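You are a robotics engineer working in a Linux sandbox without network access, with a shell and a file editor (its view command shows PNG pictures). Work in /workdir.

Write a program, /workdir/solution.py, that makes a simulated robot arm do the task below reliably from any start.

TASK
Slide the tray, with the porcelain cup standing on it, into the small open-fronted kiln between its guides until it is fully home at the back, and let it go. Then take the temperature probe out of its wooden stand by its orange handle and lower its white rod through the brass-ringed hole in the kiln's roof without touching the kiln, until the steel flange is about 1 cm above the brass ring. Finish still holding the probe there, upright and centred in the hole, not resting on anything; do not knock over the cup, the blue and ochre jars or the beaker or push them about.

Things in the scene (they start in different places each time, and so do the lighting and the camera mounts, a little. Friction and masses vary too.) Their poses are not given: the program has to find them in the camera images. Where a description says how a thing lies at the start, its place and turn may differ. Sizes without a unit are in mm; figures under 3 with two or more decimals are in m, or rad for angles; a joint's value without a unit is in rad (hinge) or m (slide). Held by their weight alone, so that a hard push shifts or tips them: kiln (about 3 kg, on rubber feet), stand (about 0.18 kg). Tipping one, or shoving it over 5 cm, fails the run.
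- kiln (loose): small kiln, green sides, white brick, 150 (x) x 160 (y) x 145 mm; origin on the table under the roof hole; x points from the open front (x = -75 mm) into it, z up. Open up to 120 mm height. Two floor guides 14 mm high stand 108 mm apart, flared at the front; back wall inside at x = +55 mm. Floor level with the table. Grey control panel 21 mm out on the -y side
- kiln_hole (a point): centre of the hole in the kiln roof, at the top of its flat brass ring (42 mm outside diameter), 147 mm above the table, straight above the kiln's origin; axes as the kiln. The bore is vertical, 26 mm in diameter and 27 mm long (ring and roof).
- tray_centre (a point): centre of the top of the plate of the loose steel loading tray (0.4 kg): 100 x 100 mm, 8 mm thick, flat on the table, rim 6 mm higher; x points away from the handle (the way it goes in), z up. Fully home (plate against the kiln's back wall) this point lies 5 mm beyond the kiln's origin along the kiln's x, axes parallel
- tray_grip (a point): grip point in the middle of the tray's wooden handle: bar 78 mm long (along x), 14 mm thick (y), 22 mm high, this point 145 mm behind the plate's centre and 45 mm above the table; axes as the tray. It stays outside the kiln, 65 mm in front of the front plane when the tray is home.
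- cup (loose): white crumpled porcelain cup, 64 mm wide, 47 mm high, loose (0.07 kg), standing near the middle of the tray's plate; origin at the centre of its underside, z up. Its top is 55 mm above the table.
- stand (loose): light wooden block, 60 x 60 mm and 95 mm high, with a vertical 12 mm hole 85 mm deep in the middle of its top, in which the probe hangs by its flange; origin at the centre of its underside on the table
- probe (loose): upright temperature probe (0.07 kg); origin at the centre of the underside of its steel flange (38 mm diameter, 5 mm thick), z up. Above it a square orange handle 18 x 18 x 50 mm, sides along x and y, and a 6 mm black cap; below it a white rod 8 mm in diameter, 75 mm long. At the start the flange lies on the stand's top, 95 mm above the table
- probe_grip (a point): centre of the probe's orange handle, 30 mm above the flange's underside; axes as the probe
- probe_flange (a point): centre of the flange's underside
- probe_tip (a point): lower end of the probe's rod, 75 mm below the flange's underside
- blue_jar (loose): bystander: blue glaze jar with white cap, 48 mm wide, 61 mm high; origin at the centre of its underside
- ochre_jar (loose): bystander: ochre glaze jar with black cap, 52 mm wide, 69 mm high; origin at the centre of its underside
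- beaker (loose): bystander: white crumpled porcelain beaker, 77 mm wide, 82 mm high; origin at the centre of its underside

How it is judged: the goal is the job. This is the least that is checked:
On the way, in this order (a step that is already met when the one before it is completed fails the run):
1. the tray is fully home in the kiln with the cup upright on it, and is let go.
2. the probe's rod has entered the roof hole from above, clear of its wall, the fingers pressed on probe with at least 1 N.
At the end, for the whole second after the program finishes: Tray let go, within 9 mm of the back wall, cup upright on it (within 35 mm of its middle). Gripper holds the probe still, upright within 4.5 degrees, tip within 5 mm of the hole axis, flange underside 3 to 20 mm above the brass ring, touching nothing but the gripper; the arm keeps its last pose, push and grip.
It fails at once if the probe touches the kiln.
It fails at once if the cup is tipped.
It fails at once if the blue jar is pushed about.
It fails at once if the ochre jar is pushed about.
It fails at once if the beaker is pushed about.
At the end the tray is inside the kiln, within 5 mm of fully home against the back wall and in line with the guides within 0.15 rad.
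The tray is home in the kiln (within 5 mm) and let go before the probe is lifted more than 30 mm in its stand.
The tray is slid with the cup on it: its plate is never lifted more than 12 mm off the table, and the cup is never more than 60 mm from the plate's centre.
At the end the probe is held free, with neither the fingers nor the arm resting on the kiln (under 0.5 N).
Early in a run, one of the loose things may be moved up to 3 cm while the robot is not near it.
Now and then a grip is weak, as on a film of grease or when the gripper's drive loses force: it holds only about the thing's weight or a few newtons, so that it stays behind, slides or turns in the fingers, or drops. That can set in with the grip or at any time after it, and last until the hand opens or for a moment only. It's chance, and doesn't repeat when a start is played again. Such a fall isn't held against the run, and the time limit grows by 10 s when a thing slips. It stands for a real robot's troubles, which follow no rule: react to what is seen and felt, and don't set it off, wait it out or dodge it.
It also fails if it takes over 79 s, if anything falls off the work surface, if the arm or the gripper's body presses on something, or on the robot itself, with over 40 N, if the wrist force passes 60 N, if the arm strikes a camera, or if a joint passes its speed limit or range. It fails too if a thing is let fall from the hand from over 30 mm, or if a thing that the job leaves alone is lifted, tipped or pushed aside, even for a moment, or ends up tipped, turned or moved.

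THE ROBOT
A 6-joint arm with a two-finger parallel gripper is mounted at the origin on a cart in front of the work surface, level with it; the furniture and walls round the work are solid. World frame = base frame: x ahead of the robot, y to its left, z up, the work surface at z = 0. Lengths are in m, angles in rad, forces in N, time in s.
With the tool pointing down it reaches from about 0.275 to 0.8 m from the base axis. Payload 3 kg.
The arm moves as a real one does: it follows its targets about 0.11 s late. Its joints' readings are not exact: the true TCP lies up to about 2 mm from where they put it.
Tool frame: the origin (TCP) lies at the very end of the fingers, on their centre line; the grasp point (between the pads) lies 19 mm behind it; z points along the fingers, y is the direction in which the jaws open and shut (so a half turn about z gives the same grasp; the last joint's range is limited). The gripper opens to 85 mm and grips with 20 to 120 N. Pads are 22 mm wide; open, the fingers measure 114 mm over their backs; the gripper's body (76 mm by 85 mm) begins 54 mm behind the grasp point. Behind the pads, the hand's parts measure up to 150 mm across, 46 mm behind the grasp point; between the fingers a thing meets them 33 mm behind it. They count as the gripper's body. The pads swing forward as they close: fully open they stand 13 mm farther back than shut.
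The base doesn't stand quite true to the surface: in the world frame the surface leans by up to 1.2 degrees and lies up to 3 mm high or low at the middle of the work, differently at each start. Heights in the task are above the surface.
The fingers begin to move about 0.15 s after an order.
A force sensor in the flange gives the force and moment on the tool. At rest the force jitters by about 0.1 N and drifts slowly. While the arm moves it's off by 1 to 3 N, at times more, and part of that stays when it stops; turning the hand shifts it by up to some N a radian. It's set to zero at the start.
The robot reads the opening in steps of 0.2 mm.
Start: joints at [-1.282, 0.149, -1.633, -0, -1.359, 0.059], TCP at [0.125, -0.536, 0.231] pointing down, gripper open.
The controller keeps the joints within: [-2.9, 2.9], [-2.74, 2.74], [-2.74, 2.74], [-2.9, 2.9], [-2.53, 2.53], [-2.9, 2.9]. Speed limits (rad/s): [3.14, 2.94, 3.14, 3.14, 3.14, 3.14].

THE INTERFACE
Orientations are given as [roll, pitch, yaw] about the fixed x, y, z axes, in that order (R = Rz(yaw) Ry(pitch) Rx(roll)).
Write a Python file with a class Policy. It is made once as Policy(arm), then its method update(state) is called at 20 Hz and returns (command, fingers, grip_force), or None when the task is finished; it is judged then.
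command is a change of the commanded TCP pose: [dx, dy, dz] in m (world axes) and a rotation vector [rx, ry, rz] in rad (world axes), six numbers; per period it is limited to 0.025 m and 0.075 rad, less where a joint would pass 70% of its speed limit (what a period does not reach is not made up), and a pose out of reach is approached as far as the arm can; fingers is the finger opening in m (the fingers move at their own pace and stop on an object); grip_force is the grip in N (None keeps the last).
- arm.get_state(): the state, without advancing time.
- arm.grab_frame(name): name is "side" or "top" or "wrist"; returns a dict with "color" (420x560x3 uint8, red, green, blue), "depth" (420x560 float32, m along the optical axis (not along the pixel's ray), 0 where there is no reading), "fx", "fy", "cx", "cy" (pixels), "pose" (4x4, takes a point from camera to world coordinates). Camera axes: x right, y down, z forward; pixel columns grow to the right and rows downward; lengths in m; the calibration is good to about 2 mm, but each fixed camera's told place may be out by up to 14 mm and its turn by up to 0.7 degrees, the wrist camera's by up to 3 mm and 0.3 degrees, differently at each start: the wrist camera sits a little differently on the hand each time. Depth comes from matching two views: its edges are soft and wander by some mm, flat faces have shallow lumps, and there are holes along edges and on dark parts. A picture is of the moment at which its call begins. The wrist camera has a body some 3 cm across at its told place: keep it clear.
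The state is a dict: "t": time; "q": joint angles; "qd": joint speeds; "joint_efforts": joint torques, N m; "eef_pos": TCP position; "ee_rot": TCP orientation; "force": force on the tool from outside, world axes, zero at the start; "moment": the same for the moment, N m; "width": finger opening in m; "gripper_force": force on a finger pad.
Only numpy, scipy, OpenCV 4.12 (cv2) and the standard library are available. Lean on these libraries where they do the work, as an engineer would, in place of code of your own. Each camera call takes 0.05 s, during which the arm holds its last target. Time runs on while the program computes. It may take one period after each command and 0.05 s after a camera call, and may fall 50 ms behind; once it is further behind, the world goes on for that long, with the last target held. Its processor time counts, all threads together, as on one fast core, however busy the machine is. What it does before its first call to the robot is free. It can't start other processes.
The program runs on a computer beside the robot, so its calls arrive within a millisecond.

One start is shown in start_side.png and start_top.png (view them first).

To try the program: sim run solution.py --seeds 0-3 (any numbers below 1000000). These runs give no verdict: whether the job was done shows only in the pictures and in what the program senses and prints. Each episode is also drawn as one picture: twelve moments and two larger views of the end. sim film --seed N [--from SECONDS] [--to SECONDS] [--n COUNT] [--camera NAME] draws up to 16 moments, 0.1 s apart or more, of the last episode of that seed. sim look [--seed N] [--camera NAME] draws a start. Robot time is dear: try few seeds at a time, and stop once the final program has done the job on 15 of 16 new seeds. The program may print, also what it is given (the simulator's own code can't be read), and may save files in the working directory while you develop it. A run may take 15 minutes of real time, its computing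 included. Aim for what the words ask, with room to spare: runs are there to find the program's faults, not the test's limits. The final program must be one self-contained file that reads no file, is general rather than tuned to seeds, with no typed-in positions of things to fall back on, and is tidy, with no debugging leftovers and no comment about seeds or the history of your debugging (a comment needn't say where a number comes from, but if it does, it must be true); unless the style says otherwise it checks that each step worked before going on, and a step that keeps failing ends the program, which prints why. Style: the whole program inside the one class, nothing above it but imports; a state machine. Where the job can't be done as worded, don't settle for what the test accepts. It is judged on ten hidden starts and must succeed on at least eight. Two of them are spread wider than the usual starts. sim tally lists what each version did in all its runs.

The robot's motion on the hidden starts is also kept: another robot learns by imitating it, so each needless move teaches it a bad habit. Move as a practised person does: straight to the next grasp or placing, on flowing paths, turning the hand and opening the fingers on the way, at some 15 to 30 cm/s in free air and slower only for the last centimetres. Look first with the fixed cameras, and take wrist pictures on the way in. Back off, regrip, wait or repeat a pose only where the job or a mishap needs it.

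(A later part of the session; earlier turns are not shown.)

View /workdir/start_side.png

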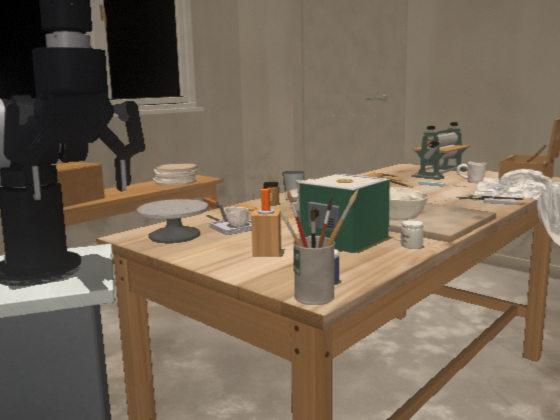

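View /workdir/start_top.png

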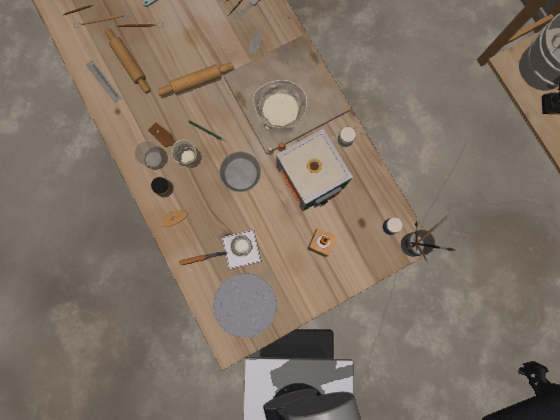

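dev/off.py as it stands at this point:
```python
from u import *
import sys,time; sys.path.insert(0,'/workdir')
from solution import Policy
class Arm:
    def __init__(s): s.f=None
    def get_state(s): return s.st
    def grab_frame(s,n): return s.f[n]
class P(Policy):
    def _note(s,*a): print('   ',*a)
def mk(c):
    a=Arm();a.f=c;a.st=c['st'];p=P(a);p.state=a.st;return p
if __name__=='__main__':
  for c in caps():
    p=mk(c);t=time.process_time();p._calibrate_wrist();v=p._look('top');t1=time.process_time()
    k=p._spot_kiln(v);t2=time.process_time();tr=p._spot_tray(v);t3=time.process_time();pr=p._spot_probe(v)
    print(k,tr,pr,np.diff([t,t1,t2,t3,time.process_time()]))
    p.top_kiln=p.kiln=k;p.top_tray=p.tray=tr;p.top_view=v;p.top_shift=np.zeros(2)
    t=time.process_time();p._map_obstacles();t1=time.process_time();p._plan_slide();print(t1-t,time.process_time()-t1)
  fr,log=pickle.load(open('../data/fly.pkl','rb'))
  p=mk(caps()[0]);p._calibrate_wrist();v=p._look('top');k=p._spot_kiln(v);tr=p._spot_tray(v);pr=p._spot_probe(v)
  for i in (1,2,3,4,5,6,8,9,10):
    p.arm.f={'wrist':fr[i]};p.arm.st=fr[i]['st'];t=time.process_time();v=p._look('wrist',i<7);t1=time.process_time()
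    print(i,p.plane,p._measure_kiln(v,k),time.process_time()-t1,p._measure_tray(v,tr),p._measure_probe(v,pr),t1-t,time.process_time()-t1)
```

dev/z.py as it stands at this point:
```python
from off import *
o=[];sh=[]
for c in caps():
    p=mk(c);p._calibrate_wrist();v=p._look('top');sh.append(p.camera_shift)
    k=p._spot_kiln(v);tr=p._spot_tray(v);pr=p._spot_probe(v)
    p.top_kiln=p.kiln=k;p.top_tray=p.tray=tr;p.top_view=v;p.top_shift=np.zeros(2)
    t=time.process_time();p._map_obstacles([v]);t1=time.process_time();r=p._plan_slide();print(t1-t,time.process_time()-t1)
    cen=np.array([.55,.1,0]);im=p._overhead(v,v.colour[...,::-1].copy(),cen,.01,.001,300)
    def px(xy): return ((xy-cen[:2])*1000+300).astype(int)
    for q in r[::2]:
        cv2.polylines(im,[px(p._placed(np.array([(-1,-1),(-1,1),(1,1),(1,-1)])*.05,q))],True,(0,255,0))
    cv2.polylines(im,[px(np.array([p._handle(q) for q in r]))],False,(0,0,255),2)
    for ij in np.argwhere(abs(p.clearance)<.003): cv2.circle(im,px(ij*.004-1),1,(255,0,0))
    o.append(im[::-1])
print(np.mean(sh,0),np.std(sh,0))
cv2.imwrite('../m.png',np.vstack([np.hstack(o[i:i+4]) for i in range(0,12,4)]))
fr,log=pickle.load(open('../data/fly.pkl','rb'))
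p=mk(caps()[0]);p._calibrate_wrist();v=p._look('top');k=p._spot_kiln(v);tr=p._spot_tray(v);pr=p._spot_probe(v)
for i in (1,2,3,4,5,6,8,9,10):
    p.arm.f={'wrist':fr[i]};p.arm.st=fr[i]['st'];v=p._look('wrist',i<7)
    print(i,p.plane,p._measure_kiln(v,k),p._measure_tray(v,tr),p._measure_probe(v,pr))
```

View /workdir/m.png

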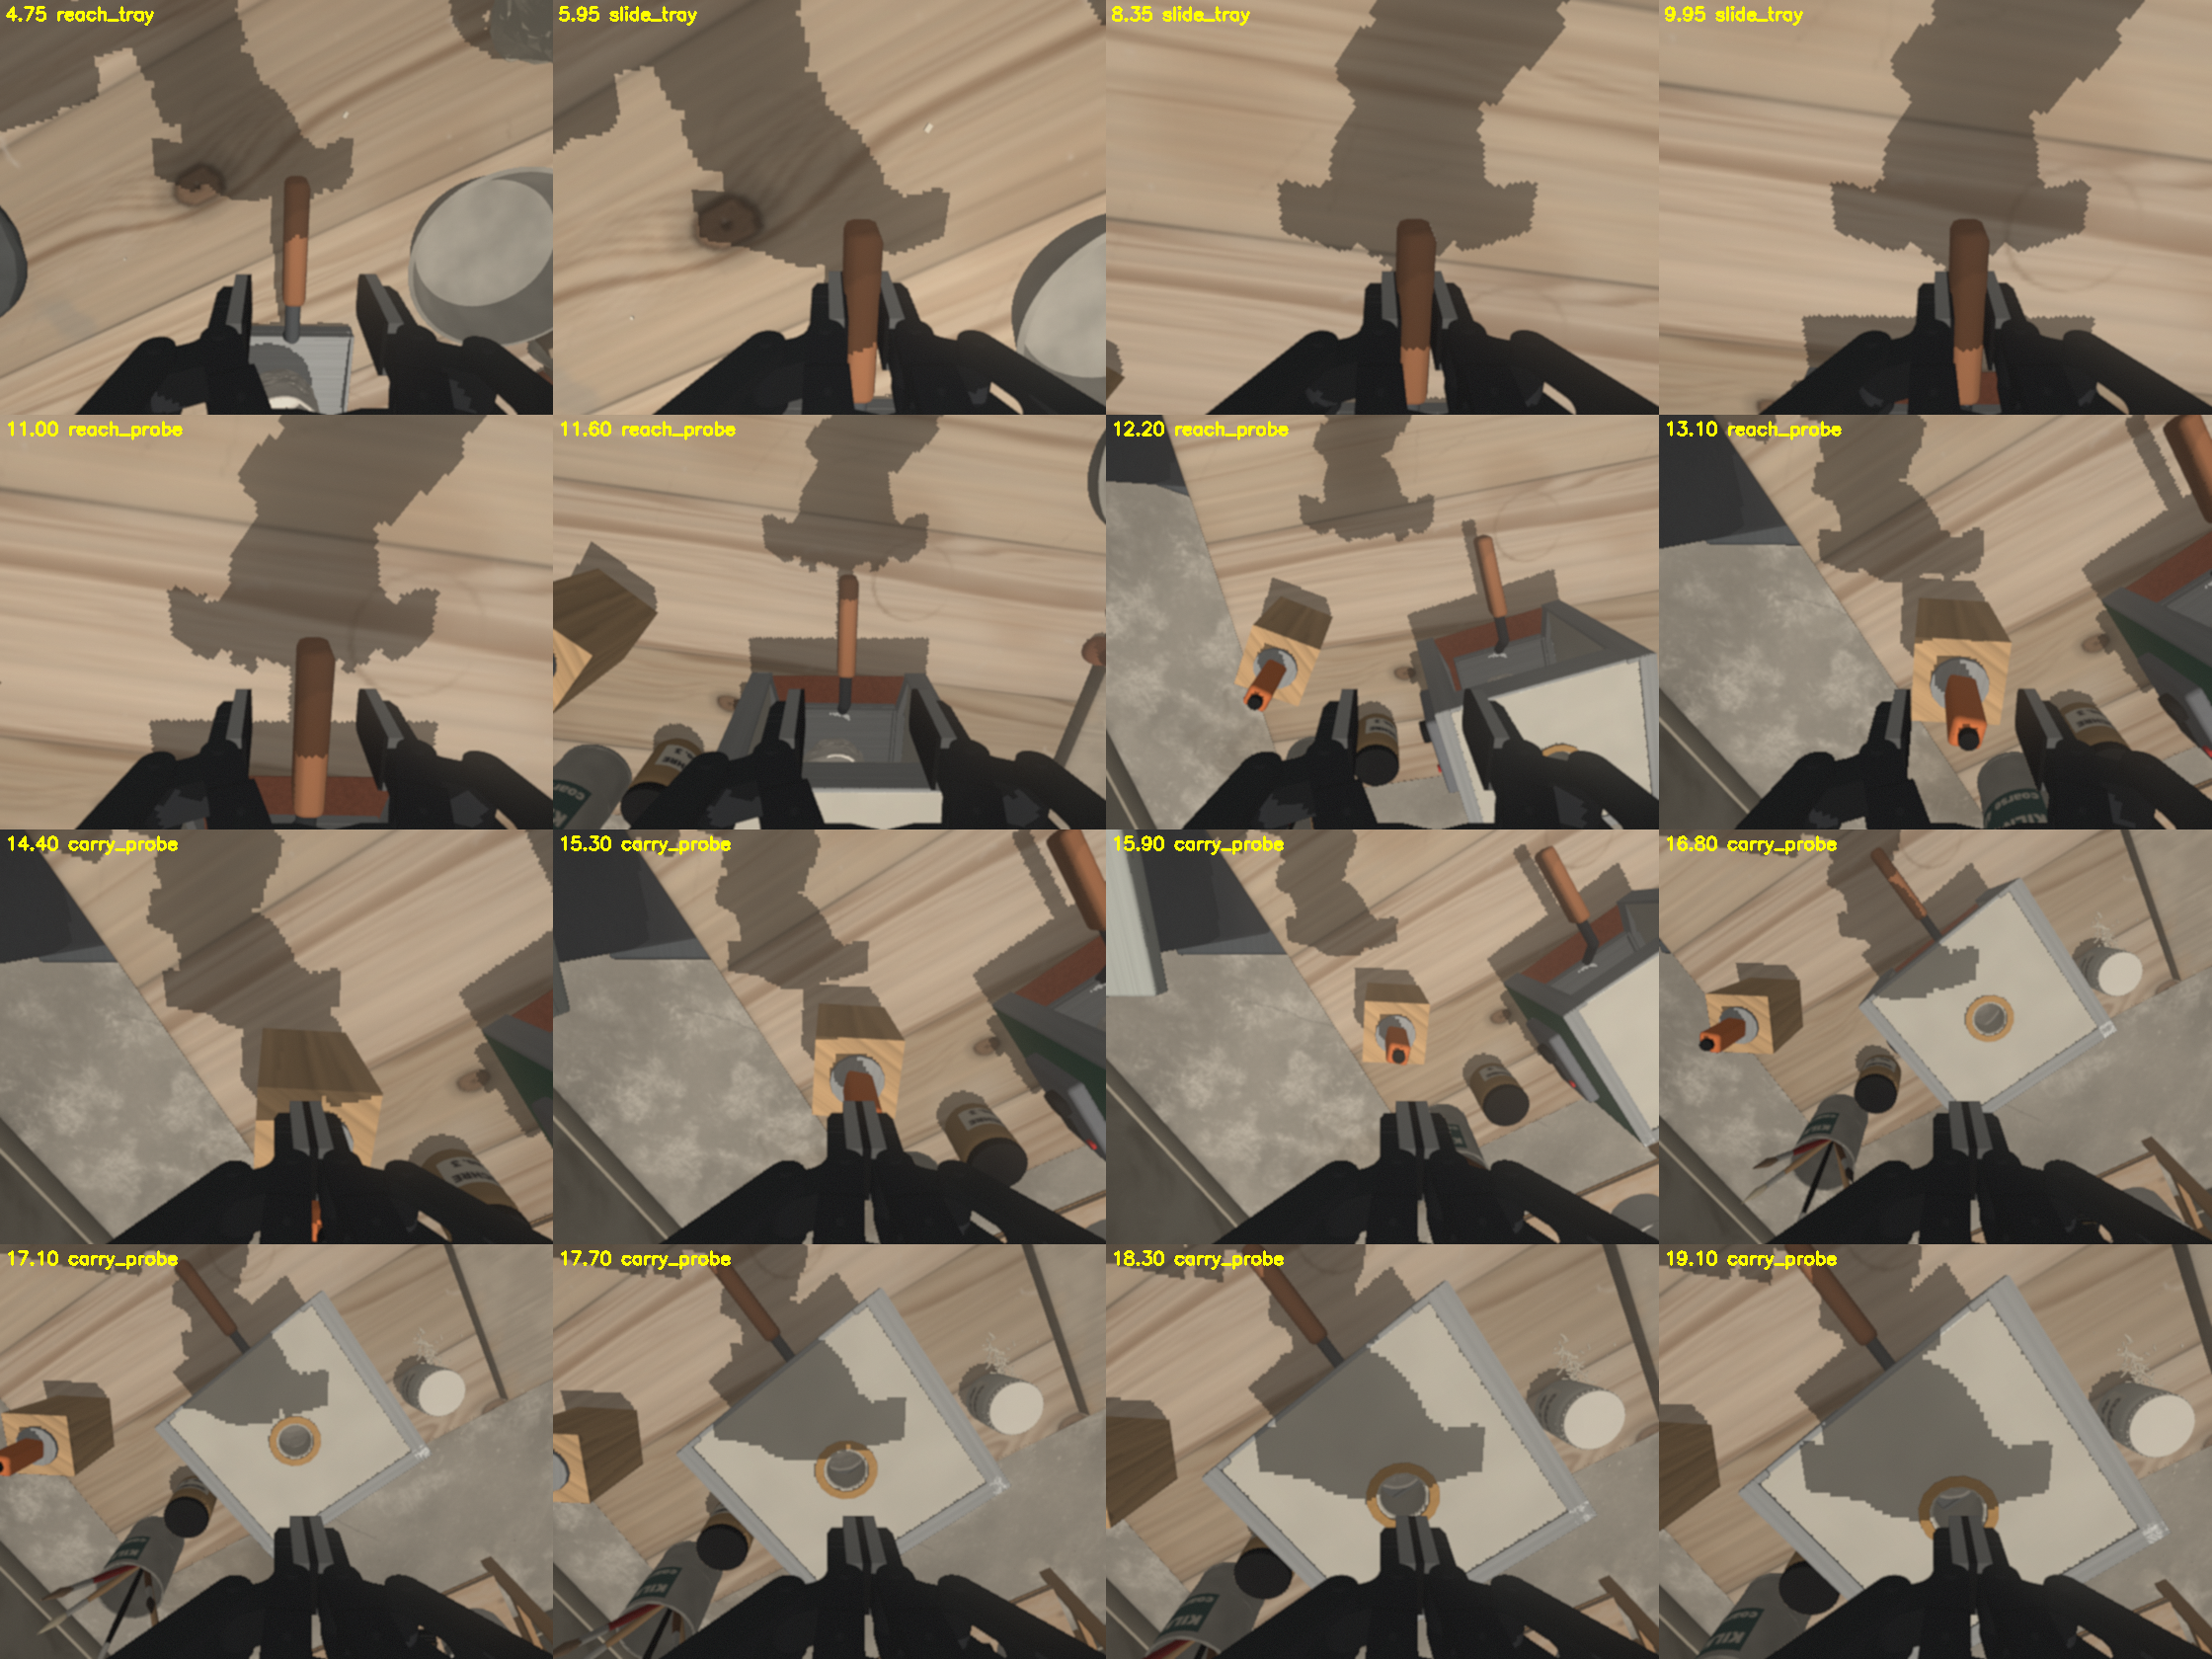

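```bash
cd /workdir/dev; cat >> off.py <<'E'
def views(d,pred=lambda f:True):
    p=mk({'st':d['fr'][0]['st']})
    for f in d['fr']:
        p.plane=f['plane'].copy();p.camera_shift=f['shift'];p.arm.st=p.state=f['st'];p.arm.f={f['n']:f}
        v=p._look(f['n']);v.t=f['st']['t'];v.f=f
        if pred(f): yield p,v
E
cat > z.py <<'E'
from off import *
from scipy.optimize import least_squares
d=load(runs()[-1]);V=[]
ang=np.linspace(0,2*np.pi,36,endpoint=False);D=np.array([np.cos(ang),np.sin(ang)])
for p,v in views(d,lambda f:f['n']=='wrist' and (11.8<f['st']['t']<13.2 or 15.8<f['st']['t']<16.9)):
    m=((v.warmth>.45)&(v.redness>.36)&(cv2.dilate(((np.linalg.norm(v.points[...,:2]-[.426,-.173],axis=2)<.02)&(v.points[...,2]>.09)).astype('uint8'),np.ones((15,15)))>0))
    V.append((v,(cv2.findNonZero(m.astype('uint8')).reshape(-1,2)@D).max(0),m))
sq=np.array([(-1,-1),(-1,1),(1,1),(1,-1)]*2)
def cor(v,x,s): return p._lifted(p._placed(sq*np.repeat(s[:2],4)[:,None],x),.095+np.repeat(s[2:4],4))
def res(z):
    s=z[:5];o=[]
    for i,(v,e,m) in enumerate(V):
        c=cor(v,np.r_[z[6+2*i:8+2*i],z[5]],s);r=s[4]*368/((c-v.pose[:3,3])@v.pose[:3,2])
        o.append((p._project(v,c)@D+r[:,None]).max(0)-e)
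    return np.concatenate(o)
f=least_squares(res,np.r_[.0065,.0065,.0075,.0525,.002,-.2,[.426,-.173]*len(V)],loss='soft_l1',x_scale='jac');print(f.x,abs(f.fun).reshape(len(V),-1).mean(1))
o=[]
for i,(v,e,m) in enumerate(V):
    px=p._project(v,cor(v,np.r_[f.x[6+2*i:8+2*i],f.x[5]],f.x));x0,y0=np.maximum(px.mean(0).astype(int)-50,0);S=5
    im=cv2.resize(v.colour[y0:y0+100,x0:x0+100,::-1].copy(),(500,500),interpolation=2)
    im[cv2.morphologyEx(cv2.resize(m[y0:y0+100,x0:x0+100].astype('uint8'),(500,500),interpolation=0),cv2.MORPH_GRADIENT,np.ones((2,2)))>0]=(255,0,0)
    for k in (0,4): cv2.polylines(im,[((px[k:k+4]-[x0,y0]+.5)*S).astype(int)],True,(0,255,0))
    o.append(im)
grid(o,4)
for p,v in views(d,lambda f:f['n']=='wrist' and (5<f['st']['t']<12.3)):
    tr=p._measure_tray(v,np.r_[v.hand[:2,3]-.145*v.hand[:2,0],np.arctan2(-v.hand[1,0],-v.hand[0,0])] if v.t<11.7 else tr)
    if tr is not None: print(v.t,p._local(tr[:2],d['kiln']),tr[2]-d['kiln'][2]+2*np.pi,p._apply(np.linalg.inv(v.hand),np.r_[p._handle(tr),.045]),tr[2]-np.arctan2(-v.hand[1,0],-v.hand[0,0]))
E
python3 z.py
```

View /workdir/m.png

```text
[ 0.0044  0.005   0.0199  0.0622  0.0028 -0.1791  0.4297 -0.1644  0.4274 -0.1665  0.426  -0.1674  0.4528 -0.2323  0.4243 -0.1659  0.425  -0.17    0.4272
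 -0.1706  0.4307 -0.1708  0.4345 -0.1707] [ 0.3478  0.2154  0.8761 37.9943  0.3639  0.2083  0.2082  0.1934  0.7412]
    handle [0.0736 0.0125] [0.5637 0.2034] -1.4760533571243286
5.95 [-0.2237  0.0612] -0.5639689693028185 [ 0.0009  0.0007 -0.0144] 0.0380785052819439
    handle [0.0726 0.0124] [0.5487 0.1971] -1.3672091960906982
6.35 [-0.2202  0.0592] -0.4551248082691881 [ 0.0008  0.0005 -0.0172] 0.04567828517171191
    handle [0.073  0.0122] [0.5175 0.161 ] -1.1517163515090942
6.75 [-0.2001  0.0418] -0.2396319636875841 [ 0.0008  0.0006 -0.0168] 0.040484884689143685
    handle [0.0732 0.0122] [0.5067 0.1066] -1.0002001523971558
7.15 [-0.1601  0.0216] -0.08811576457564563 [ 0.0009  0.0005 -0.0168] 0.03964944571892426
    handle [0.0735 0.0123] [0.5078 0.0629] -0.8939401507377625
7.55 [-0.1244  0.0111] 0.018144237083747683 [ 0.0008  0.0006 -0.0167] 0.03927487569648047
    handle [0.0731 0.0125] [0.5217 0.0374] -0.8716794848442078
7.95 [-0.0957  0.0097] 0.04040490297730237 [ 0.001   0.0006 -0.0161] 0.0379141747761661
    handle [0.0735 0.0125] [0.5397 0.0138] -0.8730632066726685
8.35 [-0.0661  0.0093] 0.03902118114884168 [ 0.0009  0.0007 -0.0162] 0.03625257041520402
    handle [0.0729 0.0125] [ 0.558  -0.0094] -0.8736433982849121
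8.75 [-0.0365  0.0095] 0.038440989536598025 [ 0.001   0.0006 -0.0163] 0.036699072022403856
    handle [0.0732 0.0125] [ 0.5736 -0.0294] -0.8791015148162842
9.15 [-0.0112  0.0087] 0.032982873005225954 [ 0.001   0.0006 -0.0165] 0.032122394528866116
    handle [0.0728 0.0126] [ 0.5772 -0.0341] -0.8760941028594971
9.55 [-0.0053  0.0092] 0.035990284962013064 [ 0.0009  0.0006 -0.0164] 0.03479664114760761
    handle [0.073  0.0125] [ 0.5804 -0.0384] -0.8797299861907959
9.95 [0.0001 0.0086] 0.032354401630714236 [ 0.0011  0.0006 -0.0164] 0.03134924463356836
    handle [0.0712 0.0131] [ 0.5832 -0.0424] -0.9197227358818054
10.7 [0.0051 0.0025] -0.007638348060295286 [-0.      0.0002 -0.0174] -0.005492816011445245
    handle [0.0754 0.0131] [ 0.5844 -0.044 ] -0.9205901622772217
11.0 [0.0071 0.0024] -0.008505774455711546 [-0.0023  0.0022 -0.0121] -0.008027108989734688
    handle [0.0769 0.0128] [ 0.5848 -0.0448] -0.9239055514335632
11.3 [0.008  0.0018] -0.011821163612053098 [-0.003   0.0023  0.0417] -0.011332378438552282
    handle [0.0739 0.0123] [ 0.5849 -0.0446] -0.9345695972442627
11.6 [0.0078 0.0004] -0.02248520942275256 [-0.0026  0.0025  0.1178] -0.020109593985610186
    handle [0.0762 0.0127] [ 0.585  -0.0448] -0.9140872955322266
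11.9 [0.0081 0.0033] -0.0020029077107164284 [-0.003   0.0254  0.1764] 0.09731527727621603
    handle [0.0744 0.0136] [ 0.585  -0.0445] -0.9404053092002869
12.2 [ 0.0077 -0.0004] -0.02832092137877673 [0.02   0.0906 0.1952] 0.2902286866164332
```

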